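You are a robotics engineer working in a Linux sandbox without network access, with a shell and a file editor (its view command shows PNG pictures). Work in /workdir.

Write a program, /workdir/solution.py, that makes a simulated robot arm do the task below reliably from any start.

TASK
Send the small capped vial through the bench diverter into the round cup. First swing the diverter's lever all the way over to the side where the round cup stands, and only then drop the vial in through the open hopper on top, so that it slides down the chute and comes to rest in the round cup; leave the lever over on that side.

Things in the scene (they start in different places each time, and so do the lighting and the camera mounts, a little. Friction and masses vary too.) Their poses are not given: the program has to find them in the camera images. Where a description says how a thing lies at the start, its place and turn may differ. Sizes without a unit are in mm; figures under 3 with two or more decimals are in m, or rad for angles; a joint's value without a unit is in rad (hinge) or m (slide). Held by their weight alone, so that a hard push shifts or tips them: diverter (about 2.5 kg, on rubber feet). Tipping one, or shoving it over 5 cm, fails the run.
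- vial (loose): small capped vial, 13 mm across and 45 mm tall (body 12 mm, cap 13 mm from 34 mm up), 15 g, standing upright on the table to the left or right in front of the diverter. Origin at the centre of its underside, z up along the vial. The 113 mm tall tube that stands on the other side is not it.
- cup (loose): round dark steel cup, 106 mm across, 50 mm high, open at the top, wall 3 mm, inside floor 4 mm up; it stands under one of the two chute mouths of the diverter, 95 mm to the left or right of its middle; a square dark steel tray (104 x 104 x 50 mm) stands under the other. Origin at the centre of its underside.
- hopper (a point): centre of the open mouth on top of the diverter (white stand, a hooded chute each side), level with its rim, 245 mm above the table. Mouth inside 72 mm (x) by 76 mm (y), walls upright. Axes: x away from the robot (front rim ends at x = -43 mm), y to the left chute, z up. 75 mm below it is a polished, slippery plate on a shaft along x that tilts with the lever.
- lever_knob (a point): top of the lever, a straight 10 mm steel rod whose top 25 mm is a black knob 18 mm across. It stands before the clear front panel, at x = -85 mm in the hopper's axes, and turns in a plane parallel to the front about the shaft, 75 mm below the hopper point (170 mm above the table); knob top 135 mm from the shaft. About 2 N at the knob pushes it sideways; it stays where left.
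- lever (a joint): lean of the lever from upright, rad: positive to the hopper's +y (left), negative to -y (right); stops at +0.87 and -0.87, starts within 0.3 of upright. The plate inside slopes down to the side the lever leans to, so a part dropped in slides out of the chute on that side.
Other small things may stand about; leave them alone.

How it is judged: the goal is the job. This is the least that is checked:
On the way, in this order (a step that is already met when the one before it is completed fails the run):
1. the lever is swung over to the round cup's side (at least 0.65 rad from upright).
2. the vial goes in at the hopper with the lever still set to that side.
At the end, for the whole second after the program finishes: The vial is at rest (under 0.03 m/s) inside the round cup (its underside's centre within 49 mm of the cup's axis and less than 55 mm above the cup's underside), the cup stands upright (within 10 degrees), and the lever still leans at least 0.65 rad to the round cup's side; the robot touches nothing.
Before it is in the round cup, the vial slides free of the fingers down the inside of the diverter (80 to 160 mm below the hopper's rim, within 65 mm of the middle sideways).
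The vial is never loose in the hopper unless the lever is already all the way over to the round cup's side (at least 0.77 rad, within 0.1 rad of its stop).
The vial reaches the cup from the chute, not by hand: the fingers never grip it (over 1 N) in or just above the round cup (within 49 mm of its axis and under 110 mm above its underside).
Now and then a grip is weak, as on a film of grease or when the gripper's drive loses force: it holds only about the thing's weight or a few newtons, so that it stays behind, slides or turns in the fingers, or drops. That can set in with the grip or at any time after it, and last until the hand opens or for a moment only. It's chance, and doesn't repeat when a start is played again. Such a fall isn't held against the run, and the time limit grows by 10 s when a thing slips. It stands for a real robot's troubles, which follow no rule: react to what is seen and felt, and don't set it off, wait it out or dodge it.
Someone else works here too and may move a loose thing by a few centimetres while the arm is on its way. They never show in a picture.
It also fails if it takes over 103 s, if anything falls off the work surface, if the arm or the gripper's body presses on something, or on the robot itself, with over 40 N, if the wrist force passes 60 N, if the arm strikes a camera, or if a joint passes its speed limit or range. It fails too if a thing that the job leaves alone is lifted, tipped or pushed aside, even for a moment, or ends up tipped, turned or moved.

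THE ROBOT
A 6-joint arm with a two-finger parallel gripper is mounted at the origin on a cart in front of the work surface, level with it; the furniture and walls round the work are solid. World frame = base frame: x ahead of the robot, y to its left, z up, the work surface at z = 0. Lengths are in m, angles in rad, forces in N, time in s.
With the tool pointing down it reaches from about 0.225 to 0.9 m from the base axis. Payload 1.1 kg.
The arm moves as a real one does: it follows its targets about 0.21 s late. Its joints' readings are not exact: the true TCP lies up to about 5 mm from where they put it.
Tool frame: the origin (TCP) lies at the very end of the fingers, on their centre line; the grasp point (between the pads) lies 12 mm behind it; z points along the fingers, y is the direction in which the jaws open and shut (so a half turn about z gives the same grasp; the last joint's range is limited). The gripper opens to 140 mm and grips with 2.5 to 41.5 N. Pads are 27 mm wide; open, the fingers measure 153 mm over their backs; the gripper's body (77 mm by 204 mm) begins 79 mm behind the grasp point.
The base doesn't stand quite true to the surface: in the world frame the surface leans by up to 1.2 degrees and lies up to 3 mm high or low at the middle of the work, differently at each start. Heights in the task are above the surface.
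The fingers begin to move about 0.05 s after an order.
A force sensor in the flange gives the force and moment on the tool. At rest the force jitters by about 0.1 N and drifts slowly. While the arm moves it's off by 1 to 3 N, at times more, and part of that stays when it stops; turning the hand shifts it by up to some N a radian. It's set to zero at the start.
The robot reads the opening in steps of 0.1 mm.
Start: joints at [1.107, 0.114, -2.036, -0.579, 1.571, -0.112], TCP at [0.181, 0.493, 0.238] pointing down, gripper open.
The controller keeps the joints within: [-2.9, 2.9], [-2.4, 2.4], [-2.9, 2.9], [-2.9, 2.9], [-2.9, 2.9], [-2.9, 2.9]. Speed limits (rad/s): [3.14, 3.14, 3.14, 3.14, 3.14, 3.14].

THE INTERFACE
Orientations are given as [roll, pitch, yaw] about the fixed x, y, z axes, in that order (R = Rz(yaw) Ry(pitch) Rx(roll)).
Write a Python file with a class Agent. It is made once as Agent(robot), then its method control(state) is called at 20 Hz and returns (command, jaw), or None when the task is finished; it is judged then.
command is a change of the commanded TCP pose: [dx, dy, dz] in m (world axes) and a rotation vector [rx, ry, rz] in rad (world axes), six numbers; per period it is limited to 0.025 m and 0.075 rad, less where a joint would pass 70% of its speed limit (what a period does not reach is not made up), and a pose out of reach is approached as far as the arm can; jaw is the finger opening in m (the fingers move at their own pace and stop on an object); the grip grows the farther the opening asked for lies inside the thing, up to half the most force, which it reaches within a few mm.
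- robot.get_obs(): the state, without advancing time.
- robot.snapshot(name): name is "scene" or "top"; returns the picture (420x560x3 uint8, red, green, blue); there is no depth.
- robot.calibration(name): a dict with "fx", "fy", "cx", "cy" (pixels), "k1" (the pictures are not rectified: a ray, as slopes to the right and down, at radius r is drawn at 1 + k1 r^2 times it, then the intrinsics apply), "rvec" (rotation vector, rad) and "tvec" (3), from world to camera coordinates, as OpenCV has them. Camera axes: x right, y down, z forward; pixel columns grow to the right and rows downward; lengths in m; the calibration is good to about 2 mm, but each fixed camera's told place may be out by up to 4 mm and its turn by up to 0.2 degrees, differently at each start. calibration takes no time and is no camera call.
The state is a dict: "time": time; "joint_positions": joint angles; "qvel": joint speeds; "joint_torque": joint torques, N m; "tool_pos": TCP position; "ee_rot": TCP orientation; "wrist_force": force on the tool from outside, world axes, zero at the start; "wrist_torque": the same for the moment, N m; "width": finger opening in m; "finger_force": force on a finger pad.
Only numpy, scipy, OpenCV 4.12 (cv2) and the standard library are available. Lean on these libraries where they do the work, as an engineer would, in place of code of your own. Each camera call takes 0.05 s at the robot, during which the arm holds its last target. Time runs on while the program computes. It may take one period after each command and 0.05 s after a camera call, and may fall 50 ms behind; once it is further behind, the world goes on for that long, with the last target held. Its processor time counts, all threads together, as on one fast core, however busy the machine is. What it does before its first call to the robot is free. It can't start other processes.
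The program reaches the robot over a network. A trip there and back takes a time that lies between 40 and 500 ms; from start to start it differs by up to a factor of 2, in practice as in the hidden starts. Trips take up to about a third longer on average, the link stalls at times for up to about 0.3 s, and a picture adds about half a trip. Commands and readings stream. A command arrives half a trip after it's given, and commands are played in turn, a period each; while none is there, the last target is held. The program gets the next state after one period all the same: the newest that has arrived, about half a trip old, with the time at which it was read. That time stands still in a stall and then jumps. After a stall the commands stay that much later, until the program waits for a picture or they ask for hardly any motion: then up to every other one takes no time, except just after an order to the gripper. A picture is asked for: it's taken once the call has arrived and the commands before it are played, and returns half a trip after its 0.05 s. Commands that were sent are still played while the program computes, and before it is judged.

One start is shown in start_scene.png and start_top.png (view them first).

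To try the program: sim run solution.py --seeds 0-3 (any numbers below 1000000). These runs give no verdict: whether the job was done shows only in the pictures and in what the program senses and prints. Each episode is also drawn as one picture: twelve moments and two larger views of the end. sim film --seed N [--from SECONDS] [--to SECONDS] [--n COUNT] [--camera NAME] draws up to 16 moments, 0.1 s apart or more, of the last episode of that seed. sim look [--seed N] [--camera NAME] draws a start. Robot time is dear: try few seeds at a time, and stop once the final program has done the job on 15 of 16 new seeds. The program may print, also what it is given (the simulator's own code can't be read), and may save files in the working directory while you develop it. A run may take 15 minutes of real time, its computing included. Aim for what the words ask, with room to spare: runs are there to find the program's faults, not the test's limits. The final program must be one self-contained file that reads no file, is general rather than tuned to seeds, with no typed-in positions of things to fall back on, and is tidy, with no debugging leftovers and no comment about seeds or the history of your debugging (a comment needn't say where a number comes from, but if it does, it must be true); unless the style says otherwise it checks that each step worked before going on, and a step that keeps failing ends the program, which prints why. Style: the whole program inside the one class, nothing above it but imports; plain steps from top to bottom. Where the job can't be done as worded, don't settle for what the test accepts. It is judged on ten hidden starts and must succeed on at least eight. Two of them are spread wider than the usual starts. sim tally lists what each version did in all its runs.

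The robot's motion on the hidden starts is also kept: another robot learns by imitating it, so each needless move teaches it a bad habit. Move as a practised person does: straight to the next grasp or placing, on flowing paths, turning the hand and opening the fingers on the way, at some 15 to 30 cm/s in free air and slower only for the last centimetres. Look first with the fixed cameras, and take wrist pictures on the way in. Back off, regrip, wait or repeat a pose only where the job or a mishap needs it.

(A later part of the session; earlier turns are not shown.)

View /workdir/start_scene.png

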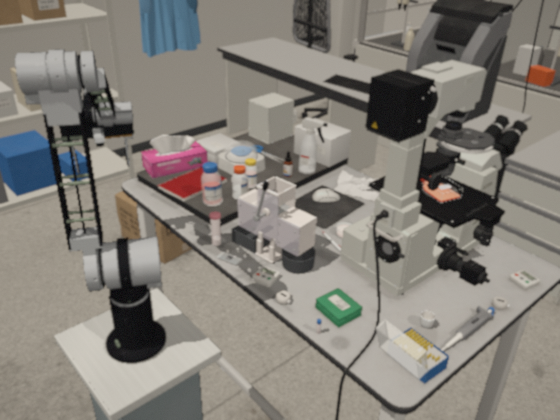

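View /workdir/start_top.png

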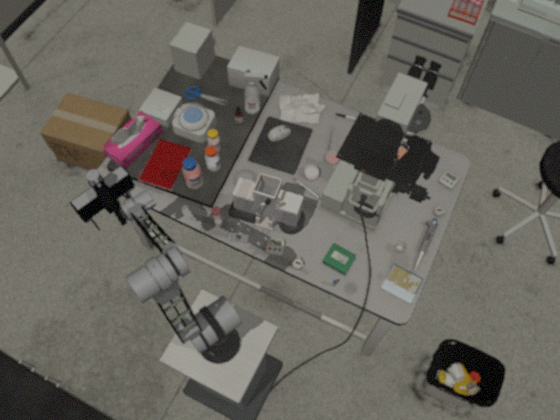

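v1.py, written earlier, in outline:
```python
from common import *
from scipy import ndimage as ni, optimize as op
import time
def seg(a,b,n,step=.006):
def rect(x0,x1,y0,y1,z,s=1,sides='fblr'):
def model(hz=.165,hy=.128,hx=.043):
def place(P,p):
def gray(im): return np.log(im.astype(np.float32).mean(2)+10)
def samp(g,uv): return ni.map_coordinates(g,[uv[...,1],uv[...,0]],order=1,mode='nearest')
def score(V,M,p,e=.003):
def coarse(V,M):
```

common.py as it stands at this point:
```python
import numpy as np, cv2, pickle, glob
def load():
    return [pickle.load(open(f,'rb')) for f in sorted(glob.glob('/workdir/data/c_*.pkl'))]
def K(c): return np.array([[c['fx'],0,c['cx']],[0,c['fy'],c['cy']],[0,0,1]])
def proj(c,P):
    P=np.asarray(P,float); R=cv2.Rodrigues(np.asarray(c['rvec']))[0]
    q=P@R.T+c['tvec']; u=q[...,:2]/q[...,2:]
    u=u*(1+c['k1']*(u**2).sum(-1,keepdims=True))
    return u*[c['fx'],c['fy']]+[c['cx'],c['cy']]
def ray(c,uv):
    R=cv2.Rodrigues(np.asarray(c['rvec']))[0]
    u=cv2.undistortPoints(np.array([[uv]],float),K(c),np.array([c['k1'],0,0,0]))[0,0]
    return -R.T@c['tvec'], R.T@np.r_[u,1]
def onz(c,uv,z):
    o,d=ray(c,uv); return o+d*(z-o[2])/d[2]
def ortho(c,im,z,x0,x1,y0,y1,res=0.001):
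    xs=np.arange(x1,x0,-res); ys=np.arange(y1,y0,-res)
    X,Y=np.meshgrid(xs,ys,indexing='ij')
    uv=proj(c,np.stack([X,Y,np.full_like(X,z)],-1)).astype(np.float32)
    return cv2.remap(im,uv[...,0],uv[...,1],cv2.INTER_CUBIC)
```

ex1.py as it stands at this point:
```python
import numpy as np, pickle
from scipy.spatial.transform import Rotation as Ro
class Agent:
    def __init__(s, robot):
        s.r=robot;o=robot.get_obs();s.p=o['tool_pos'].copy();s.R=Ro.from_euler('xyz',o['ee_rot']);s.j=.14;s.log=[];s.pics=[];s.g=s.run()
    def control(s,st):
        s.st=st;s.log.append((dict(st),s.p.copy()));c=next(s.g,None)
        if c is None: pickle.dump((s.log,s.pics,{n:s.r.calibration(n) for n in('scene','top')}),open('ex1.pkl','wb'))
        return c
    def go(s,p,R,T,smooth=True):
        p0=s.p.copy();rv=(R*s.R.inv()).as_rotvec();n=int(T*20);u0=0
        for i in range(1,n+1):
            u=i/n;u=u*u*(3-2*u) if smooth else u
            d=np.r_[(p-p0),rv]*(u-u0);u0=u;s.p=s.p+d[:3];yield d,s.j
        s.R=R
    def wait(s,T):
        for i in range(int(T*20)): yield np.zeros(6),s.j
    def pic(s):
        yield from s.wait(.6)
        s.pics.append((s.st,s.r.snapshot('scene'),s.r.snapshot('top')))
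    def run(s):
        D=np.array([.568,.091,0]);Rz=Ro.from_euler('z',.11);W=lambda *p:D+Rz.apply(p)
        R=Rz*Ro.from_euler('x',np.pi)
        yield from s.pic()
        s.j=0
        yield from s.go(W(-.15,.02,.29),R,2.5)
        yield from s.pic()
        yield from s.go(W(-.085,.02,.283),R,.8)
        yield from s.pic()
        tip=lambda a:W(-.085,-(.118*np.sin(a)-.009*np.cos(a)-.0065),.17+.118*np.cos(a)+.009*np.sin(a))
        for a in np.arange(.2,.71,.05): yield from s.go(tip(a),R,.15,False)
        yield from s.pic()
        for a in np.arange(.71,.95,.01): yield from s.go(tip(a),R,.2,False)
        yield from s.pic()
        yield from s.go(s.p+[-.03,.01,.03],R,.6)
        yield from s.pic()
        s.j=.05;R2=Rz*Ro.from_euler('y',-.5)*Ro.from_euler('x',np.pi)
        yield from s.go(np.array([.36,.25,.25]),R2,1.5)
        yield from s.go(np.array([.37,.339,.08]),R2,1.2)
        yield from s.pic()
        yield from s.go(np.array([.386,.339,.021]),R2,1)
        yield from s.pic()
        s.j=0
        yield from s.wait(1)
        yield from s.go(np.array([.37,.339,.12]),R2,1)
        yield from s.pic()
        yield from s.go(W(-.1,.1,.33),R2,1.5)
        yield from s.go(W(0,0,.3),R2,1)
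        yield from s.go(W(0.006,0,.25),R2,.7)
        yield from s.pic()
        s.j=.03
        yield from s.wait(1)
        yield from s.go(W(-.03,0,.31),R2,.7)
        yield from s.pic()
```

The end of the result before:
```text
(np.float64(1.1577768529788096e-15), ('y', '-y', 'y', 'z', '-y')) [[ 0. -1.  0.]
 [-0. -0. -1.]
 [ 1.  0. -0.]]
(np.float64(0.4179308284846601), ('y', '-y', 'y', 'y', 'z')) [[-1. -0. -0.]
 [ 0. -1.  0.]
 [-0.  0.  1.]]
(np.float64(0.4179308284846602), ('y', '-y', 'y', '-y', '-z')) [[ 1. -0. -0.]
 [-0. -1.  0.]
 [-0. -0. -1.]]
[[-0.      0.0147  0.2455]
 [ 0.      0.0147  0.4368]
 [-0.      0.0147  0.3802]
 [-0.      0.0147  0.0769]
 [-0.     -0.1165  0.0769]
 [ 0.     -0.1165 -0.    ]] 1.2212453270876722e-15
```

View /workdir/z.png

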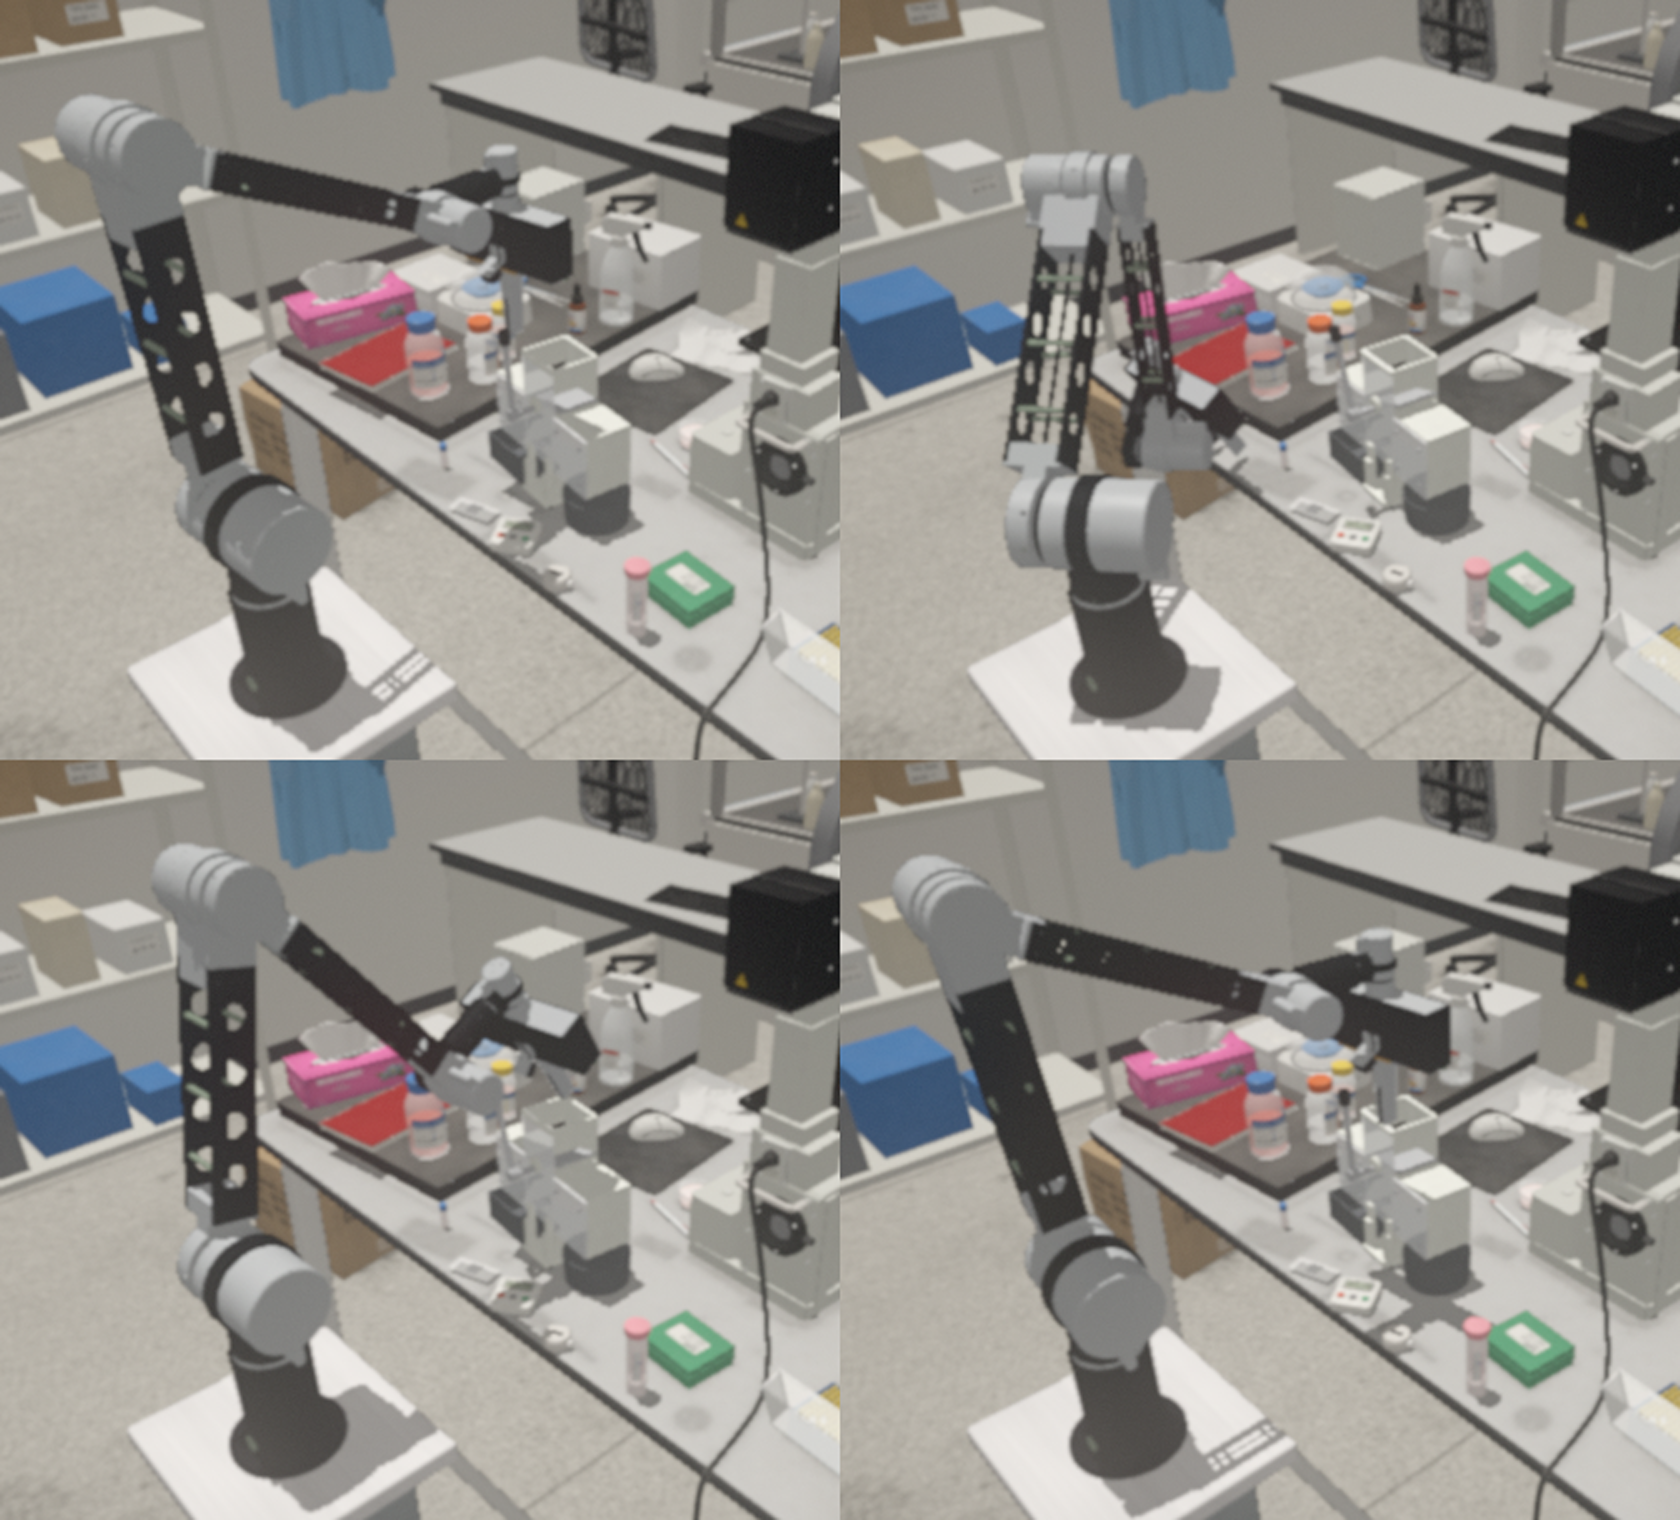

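```bash
cd /workdir; python3 - <<'E'
s=open('ex1.py').read()
s=s[:s.index('    def run')]+'''    def run(s):
        D=np.array([.538,.067,0]);Rz=Ro.from_euler('z',-.166);W=lambda *p:D+Rz.apply(p)
        R=Rz*Ro.from_euler('x',np.pi)
        s.j=0
        yield from s.go(W(-.15,.05,.29),R,2.5)
        yield from s.go(W(-.085,.045,.283),R,.8)
        yield from s.pic()
        tip=lambda a:W(-.085,-(.118*np.sin(a)-.009*np.cos(a)-.0065),.17+.118*np.cos(a)+.009*np.sin(a))
        for a in np.arange(-.2,.76,.05): yield from s.go(tip(a),R,.1,False)
        for a in np.arange(.76,.955,.01): yield from s.go(tip(a),R,.15,False)
        yield from s.pic()
        yield from s.go(s.p+[-.03,.01,.03],R,.6)
        yield from s.pic()
        s.j=.05;R2=R
        yield from s.go(np.array([.39,.2,.25]),R2,1.5)
        yield from s.go(np.array([.436,.253,.08]),R2,1.2)
        yield from s.pic()
        yield from s.go(np.array([.436,.253,.018]),R2,1)
        yield from s.pic()
        s.j=0
        yield from s.wait(1)
        yield from s.go(np.array([.42,.253,.12]),R2,1)
        yield from s.pic()
        yield from s.go(W(-.1,.1,.33),R2,1.5)
        yield from s.go(W(0,0,.3),R2,1)
        yield from s.go(W(0.0,0,.24),R2,.7)
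        yield from s.pic()
        s.j=.03
        yield from s.wait(1)
        yield from s.go(W(-.03,0,.31),R2,.7)
        yield from s.pic()
'''
open('ex2.py','w').write(s.replace('ex1.pkl','ex2.pkl'))
E
sim run ex2.py --seeds 0; python3 -c "
from v1 import *
L,P,C=pickle.load(open('ex2.pkl','rb'))
np.set_printoptions(precision=3,suppress=True,linewidth=200)
for s,p in L[::2]:
  q=place(s['tool_pos']-[.538,.067,0],np.r_[0,0,0,.166]);y=-q[1]+.0065;z=q[2]-.17;a=np.arctan2(y,z)+np.arcsin(min(1,.009/np.hypot(y,z)))
  if 4<s['time']<12 or 19.5<s['time']<22.5:print(round(s['time'],2),round(a,3),((p-s['tool_pos'])*1000).round(1),s['wrist_force'].round(1),s['width'],round(s['finger_force'],2))
for k,n in((1,'scene'),(2,'top')):
  t=[]
  for p in P:
    uv=proj(C[n],p[0]['tool_pos']);h=60 if k==1 else 48
    im=cv2.resize(cv2.getRectSubPix(p[k],(2*h,2*h),(uv[0],uv[1]-10)),(480,480),interpolation=cv2.INTER_CUBIC)
    cv2.circle(im,(240,240+2400//h),2,(255,0,0),-1);t.append(im)
  cv2.imwrite(f'z{k}.png',cv2.vconcat([cv2.hconcat(t[i*4:i*4+4]) for i in range(2)])[...,::-1])
"
```

View /workdir/z1.png

View /workdir/z2.png

```text
seed 0: stopped at 19.22 s: the force at the wrist passed 60 N (19.22 s)
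  peaks (forces smoothed over 0.04 s; joint_speed as a share of its limit): {'wrist_N': 60.1, 'joint_speed': 0.21}
seed 0 drawn, picture: /workdir/pics/film_28_0.png
1 run
Traceback (most recent call last):
  File "<string>", line 3, in <module>
    L,P,C=pickle.load(open('ex2.pkl','rb'))
                      ~~~~^^^^^^^^^^^^^^^^
FileNotFoundError: [Errno 2] No such file or directory: 'ex2.pkl'
```

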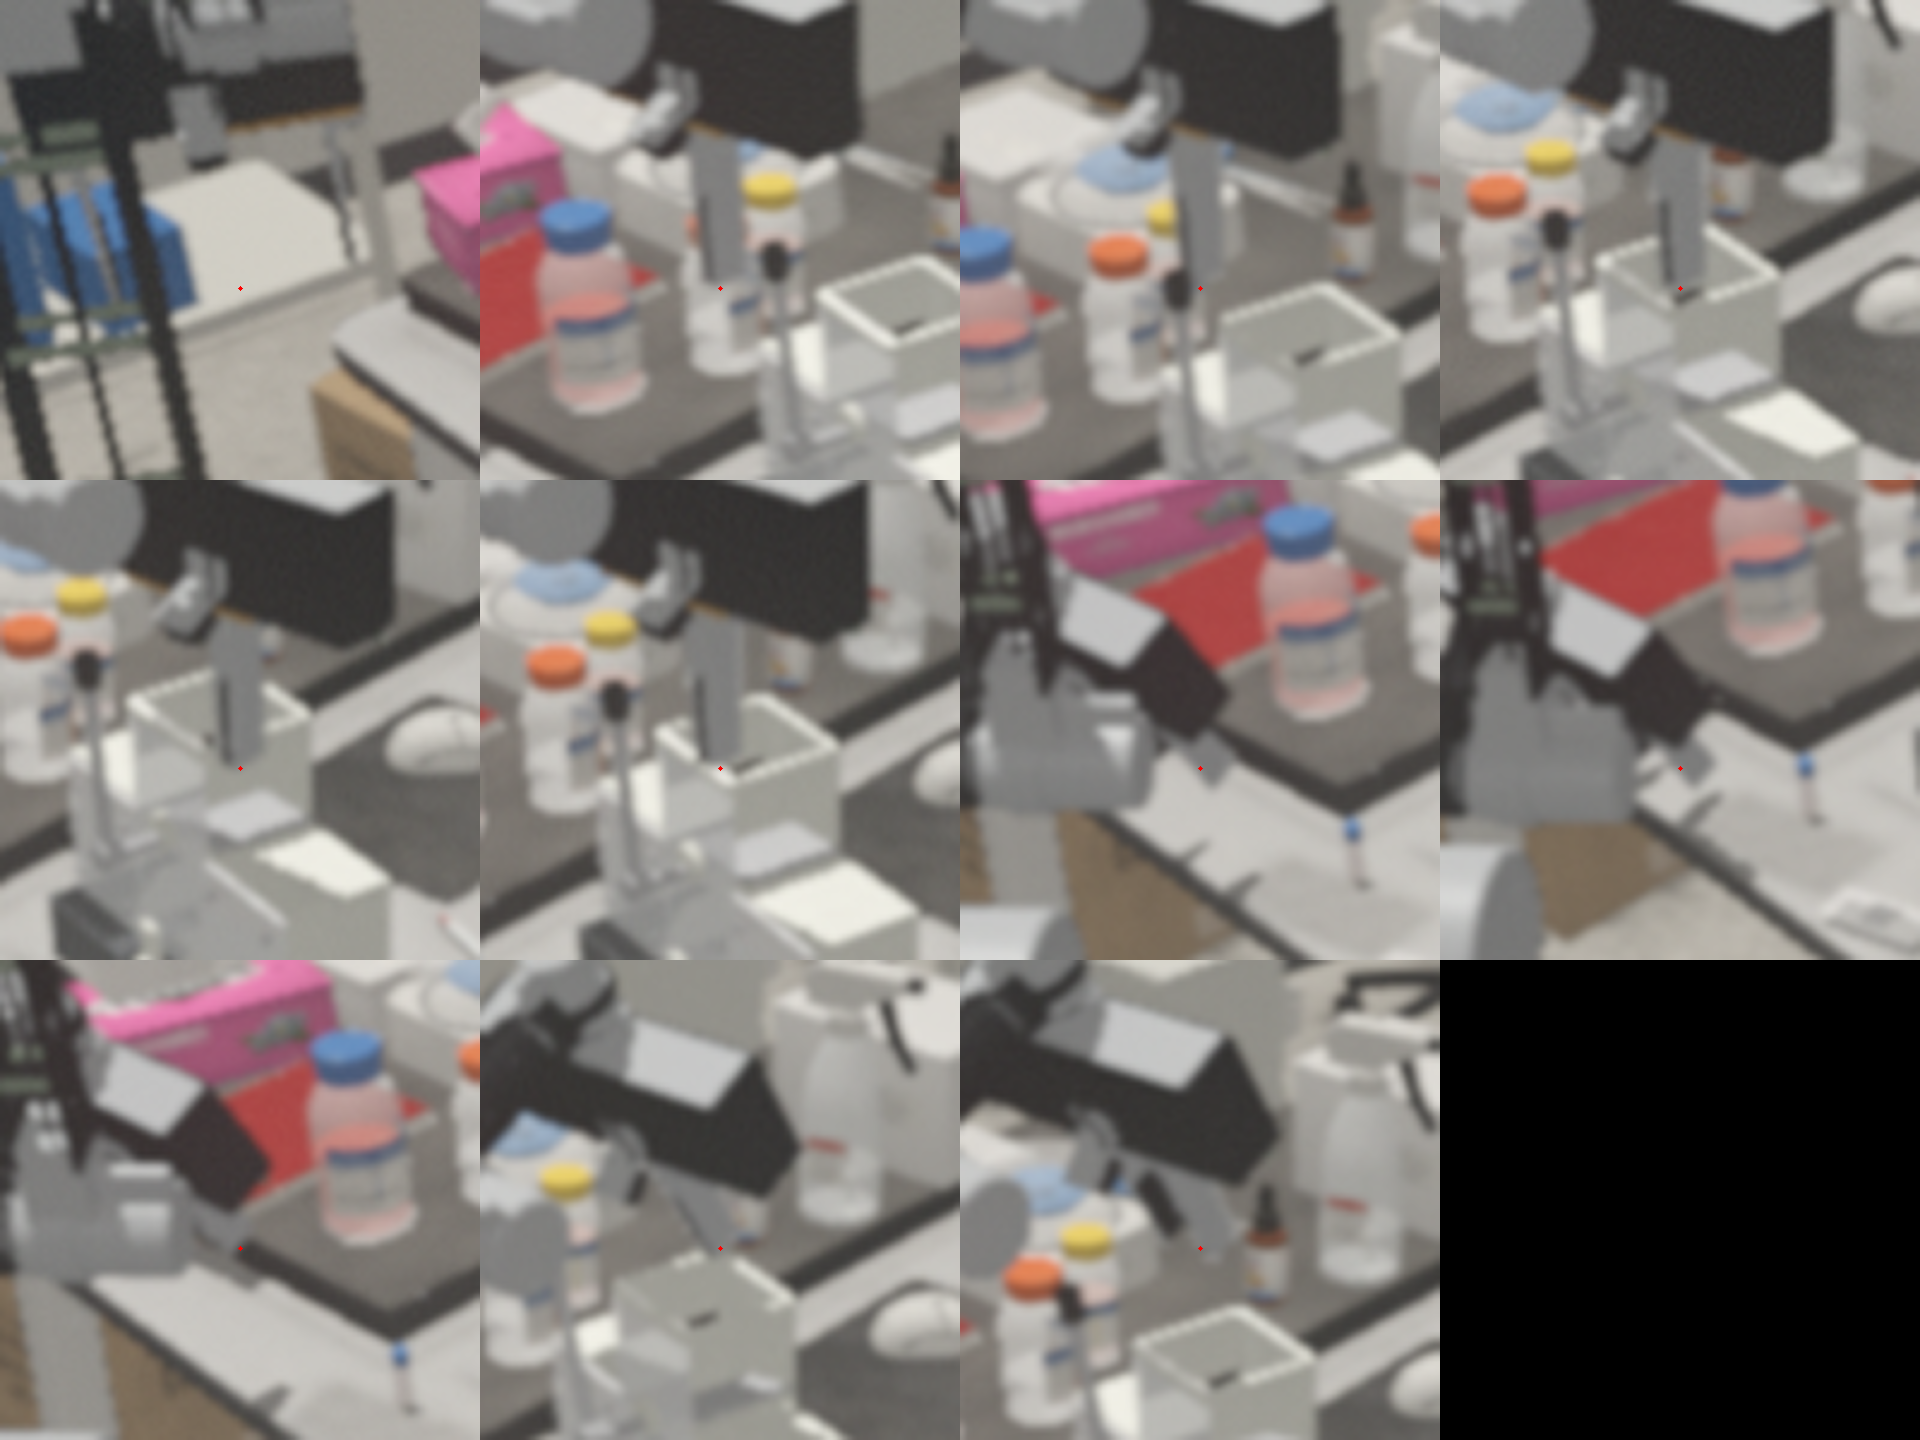

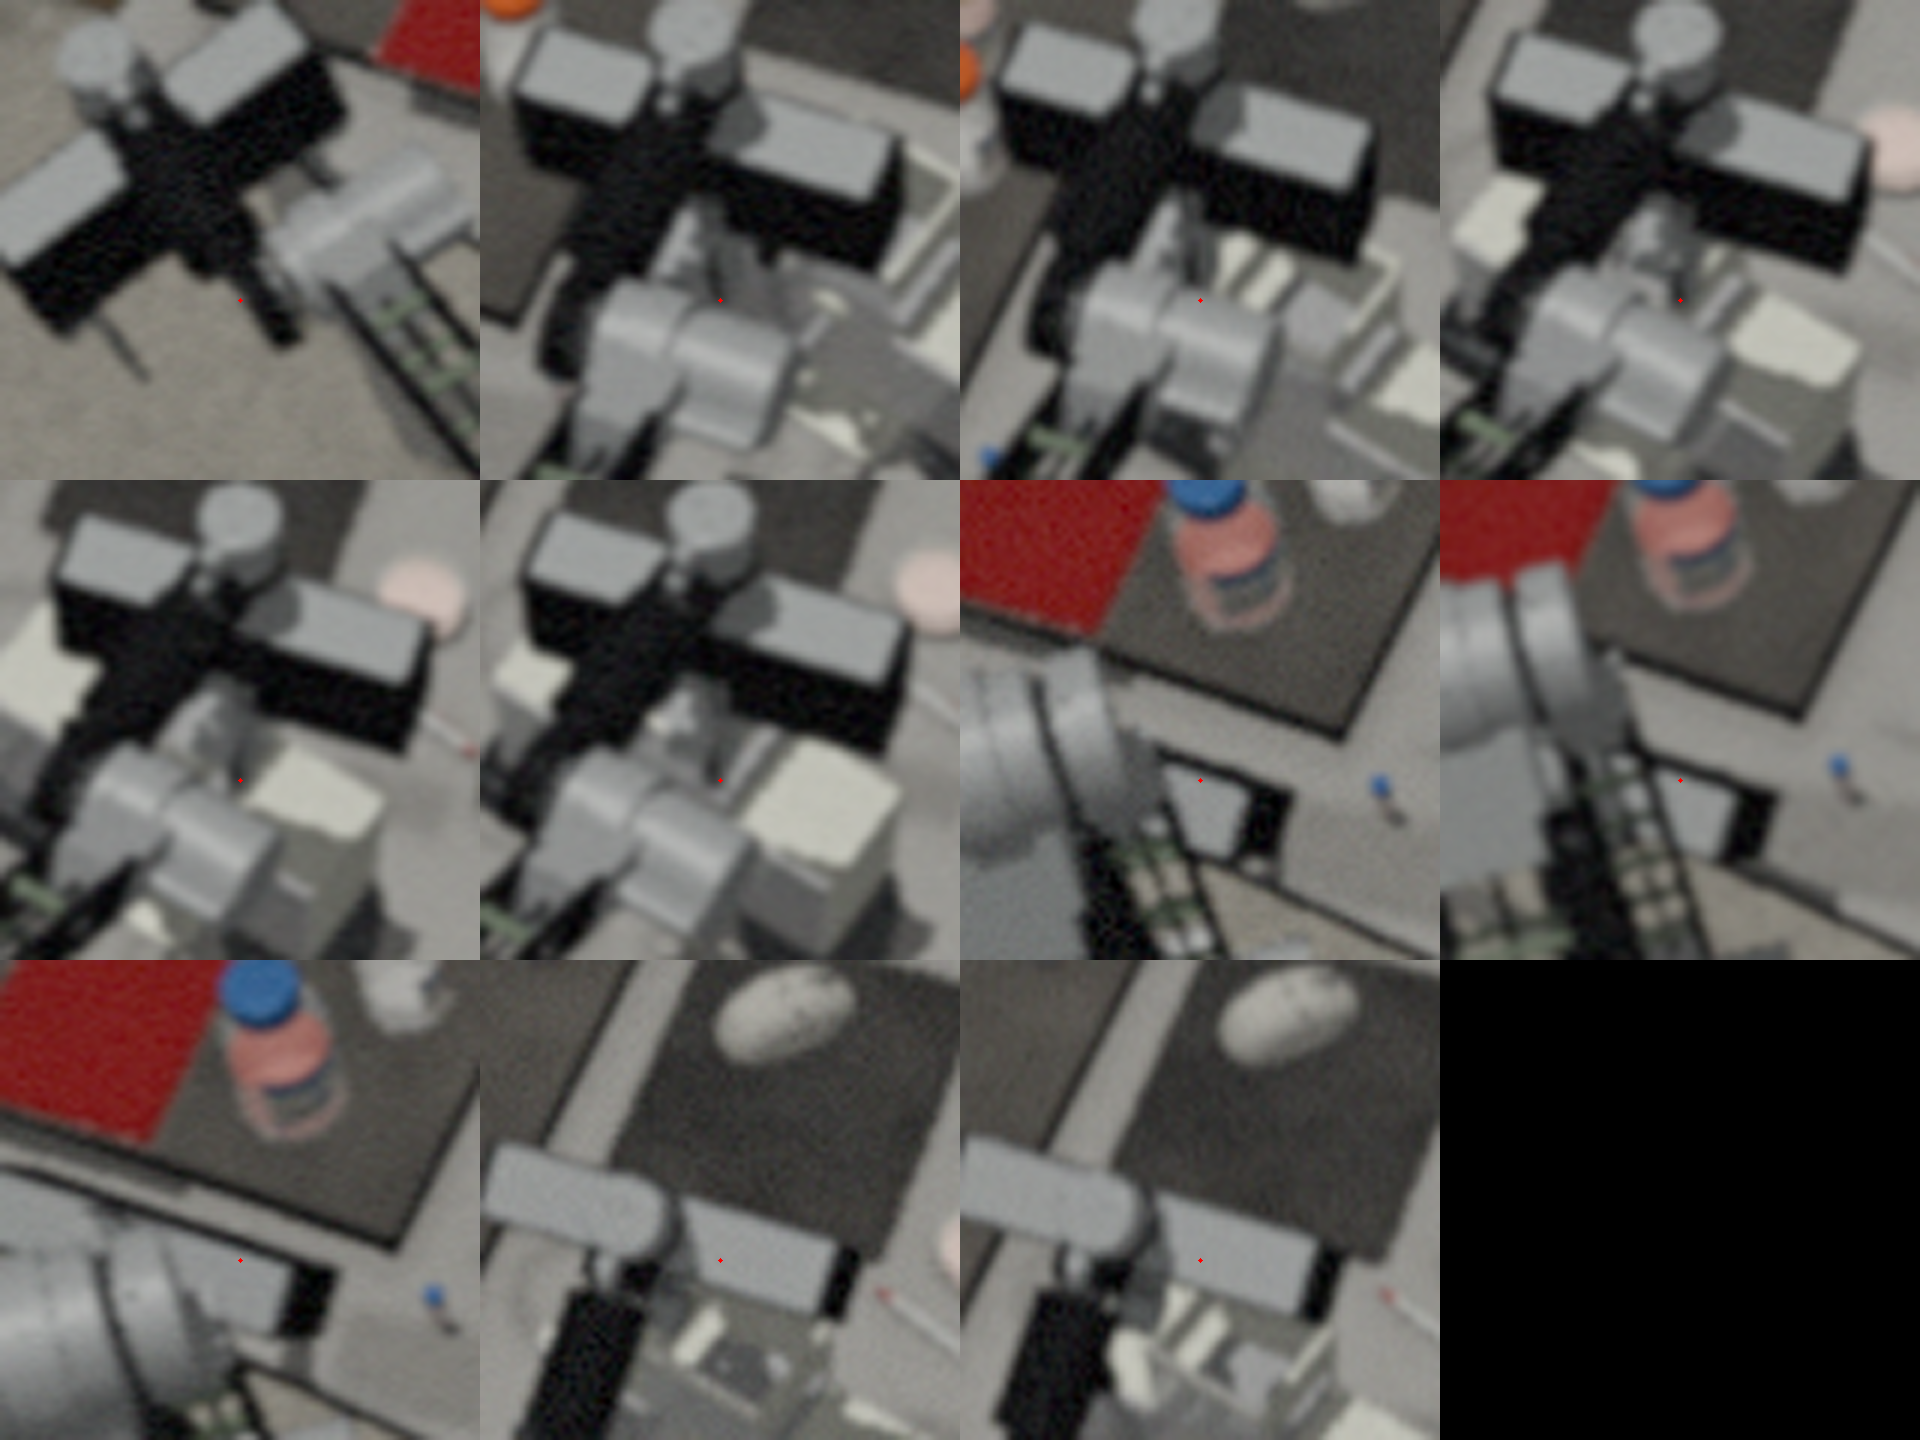

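View /workdir/pics/film_28_0.png

```bash
cd /workdir; python3 -c "
from common import *
D=load()
d=D[1]
cv2.imwrite('z.png',cv2.hconcat([ortho(d[n+'_cal'],d[n][0],z,.25,.85,-.6,.6,.001) for n,z in (('top',0),)])[...,::-1])
def tri(a,b):
    A=0;B=0
    for n,uv in(('scene',a),('top',b)):
        o,v=ray(d[n+'_cal'],uv);v/=np.linalg.norm(v);M=np.eye(3)-np.outer(v,v);A=A+M;B=B+M@o
    return np.linalg.solve(A,B).round(3)
s=lambda x,y:(160+(x-480)/2.4,150+y/2.4);t=lambda x,y:(180+(x-480)/2.4,130+y/2.4)
print(tri(s(600,22),t(516,88)),tri(s(672,26),t(568,58)),tri(s(698,9),t(572,17)),tri(s(917,340),t(880,315)))
"
```

View /workdir/z.png

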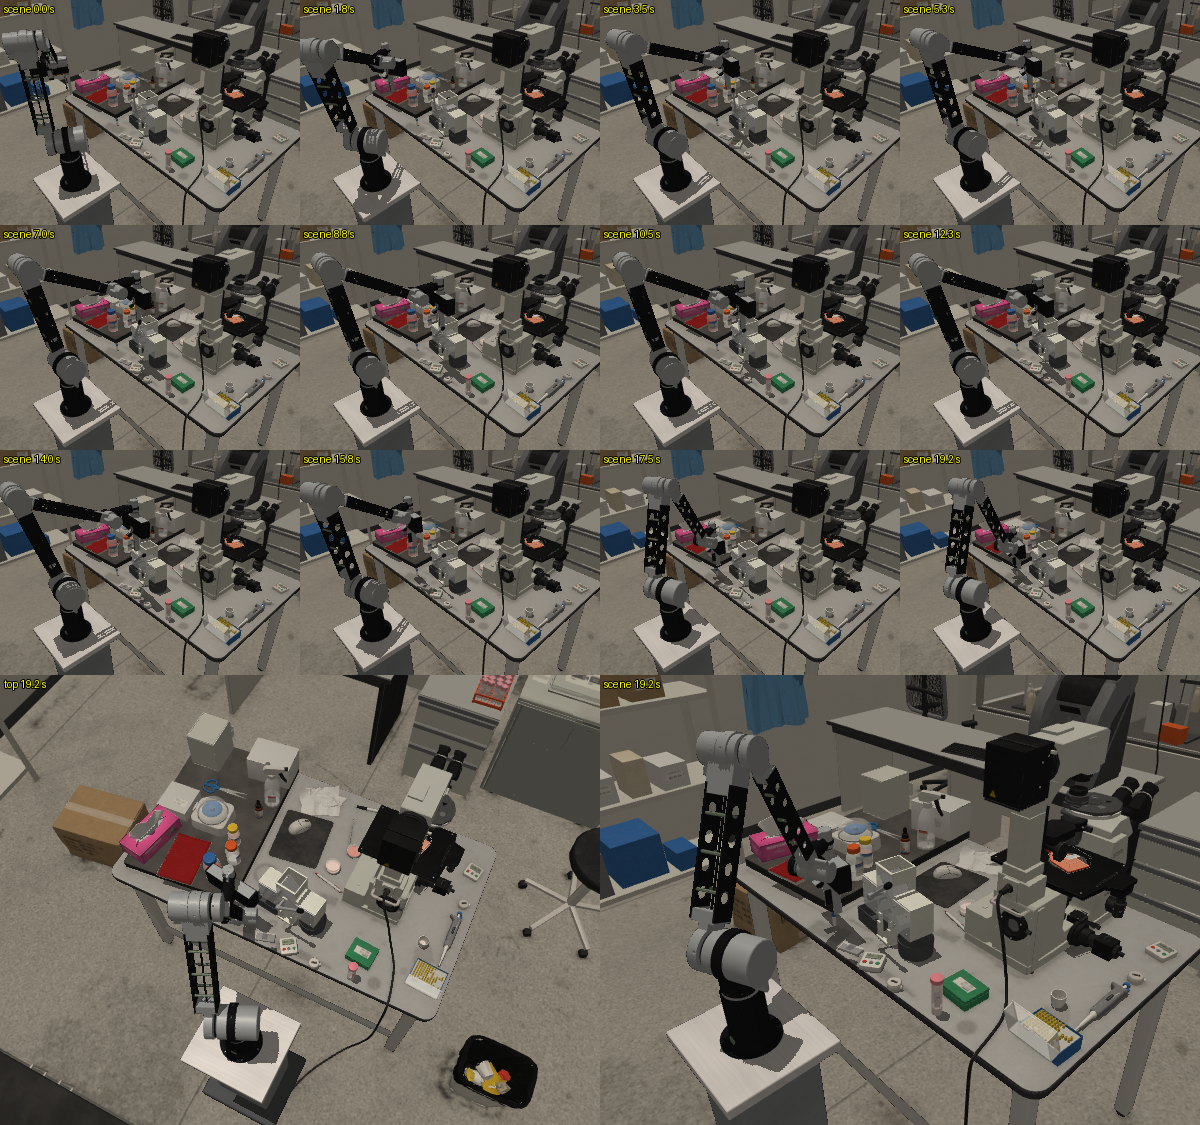

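```text
[0.511 0.393 0.202] [0.612 0.36  0.171] [0.693 0.401 0.157] [ 0.478 -0.252  0.029]
```

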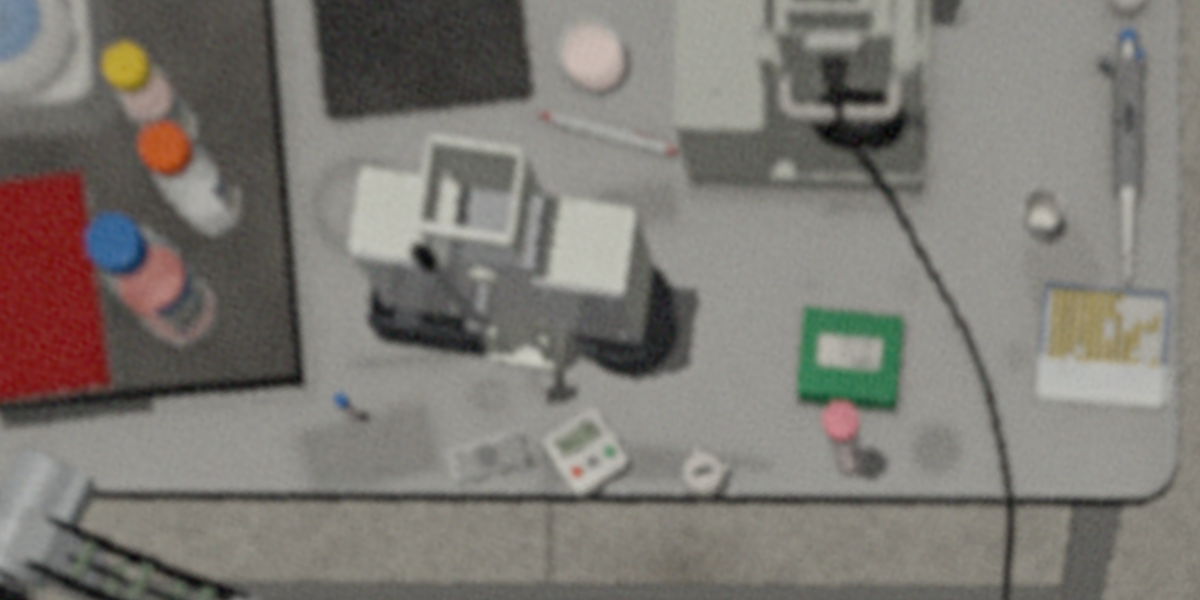

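```bash
cd /workdir; sim film --seed 0 --from 14 --to 19.2 --n 4 --camera scene; ls -t pics | head -1; python3 -c "
import cv2,glob,os
f=max(glob.glob('pics/*'),key=os.path.getmtime);a=cv2.imread(f);print(a.shape)
b=cv2.imread('pics/film_28_0.png')
cv2.imwrite('z.png',cv2.hconcat([cv2.resize(b[800:960,x:x+160],None,fx=5,fy=5,interpolation=cv2.INTER_CUBIC) for x in (160,760)]));cv2.imwrite('z1.png',a)"
```

View /workdir/z.png

View /workdir/z1.png

```text
picture: /workdir/pics/part_0_0.png
part_0_0.png
(900, 1200, 3)
```

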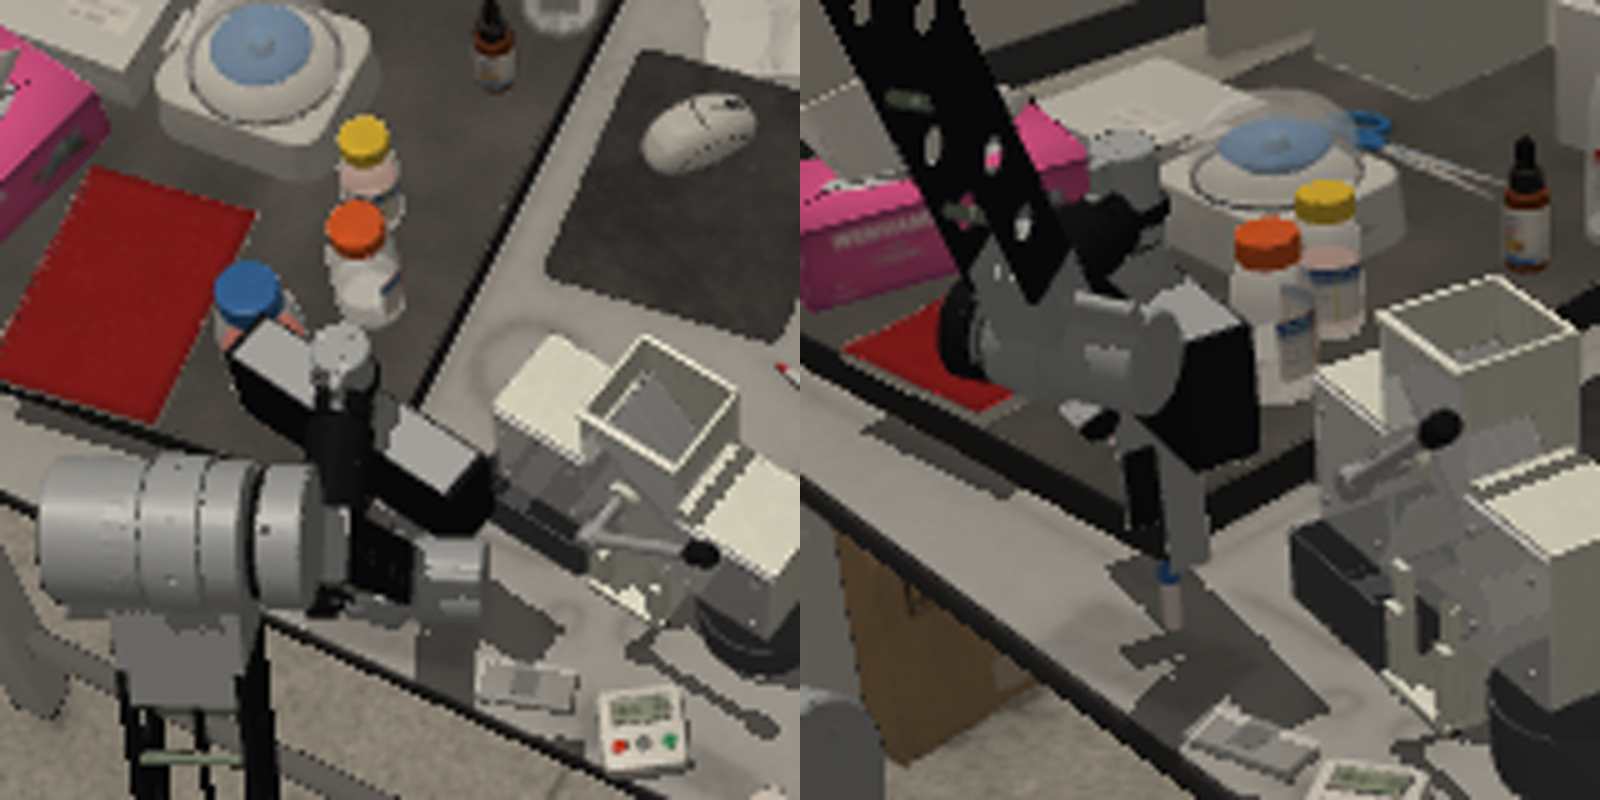

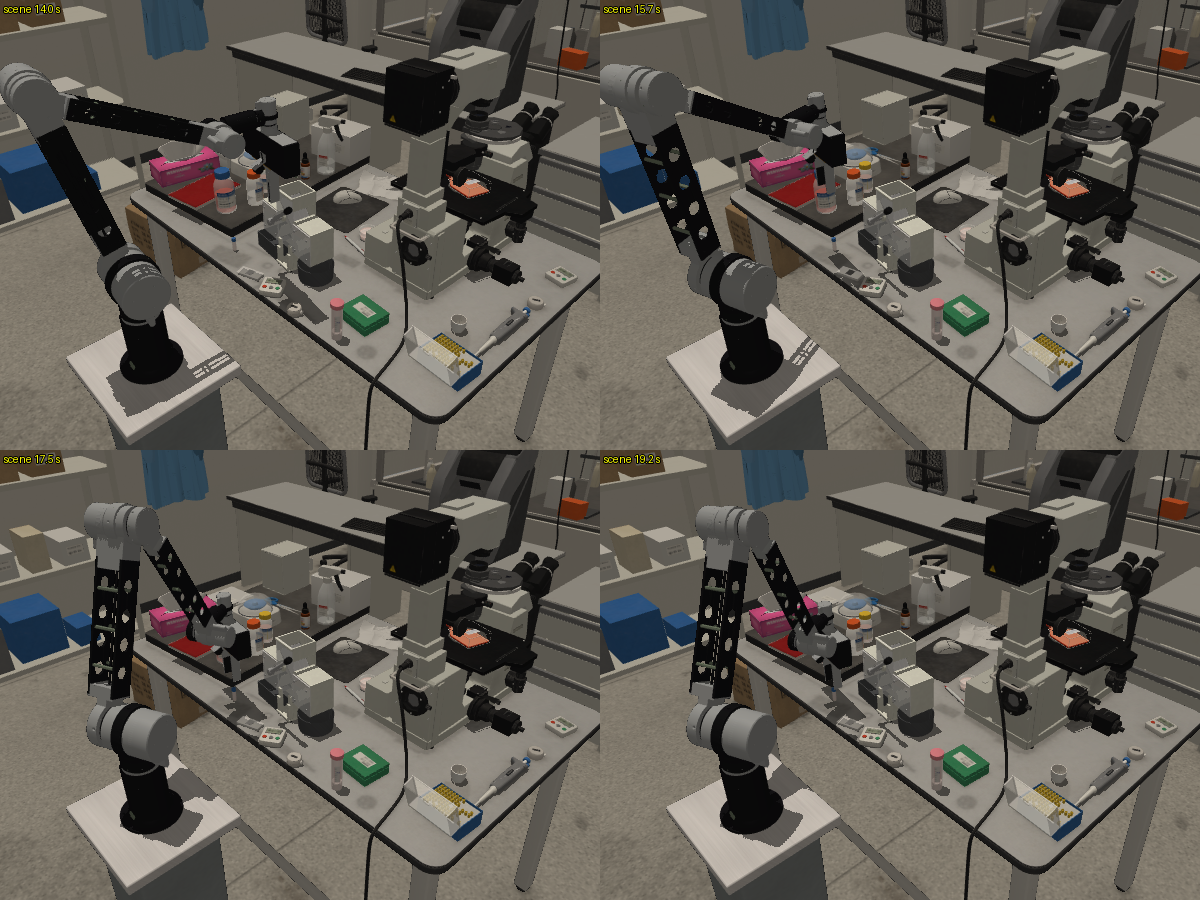

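```bash
cd /workdir; cat > v3.py <<'E'
from v1 import *
D=load();t=[]
for d in D[:24:2]:
    G=np.mgrid[.3:.7:.01,-.5:.5:.01,.1:.3:.01].reshape(3,-1).T
    ch=[]
    for n in('scene','top'):
        im=cv2.GaussianBlur(d[n][0].astype(np.float32),(0,0),1);c=im/(im.mean(2,keepdims=True)+20);c-=c.mean(2,keepdims=True)
        uv=np.round(proj(d[n+'_cal'],G)).astype(int);ch.append(c[uv[:,1],uv[:,0]])
    a,b=[np.linalg.norm(c,axis=1) for c in ch];m=(np.minimum(a,b)>.25)&((ch[0]*ch[1]).sum(1)>.9*a*b)
    o=ortho(d['top_cal'],d['top'][0],0,.3,.7,-.5,.5,.002).copy()
    for p in G[m][np.argsort(G[m][:,2])]: cv2.circle(o,(int((.5-p[1])*500),int((.7-p[0])*500)),2,(0,int((p[2]-.1)*2000),255),-1)
    t.append(o)
cv2.imwrite('z.png',cv2.vconcat([cv2.hconcat(t[i*3:i*3+3]) for i in range(4)])[...,::-1])
E
python3 v3.py
```

View /workdir/z.png

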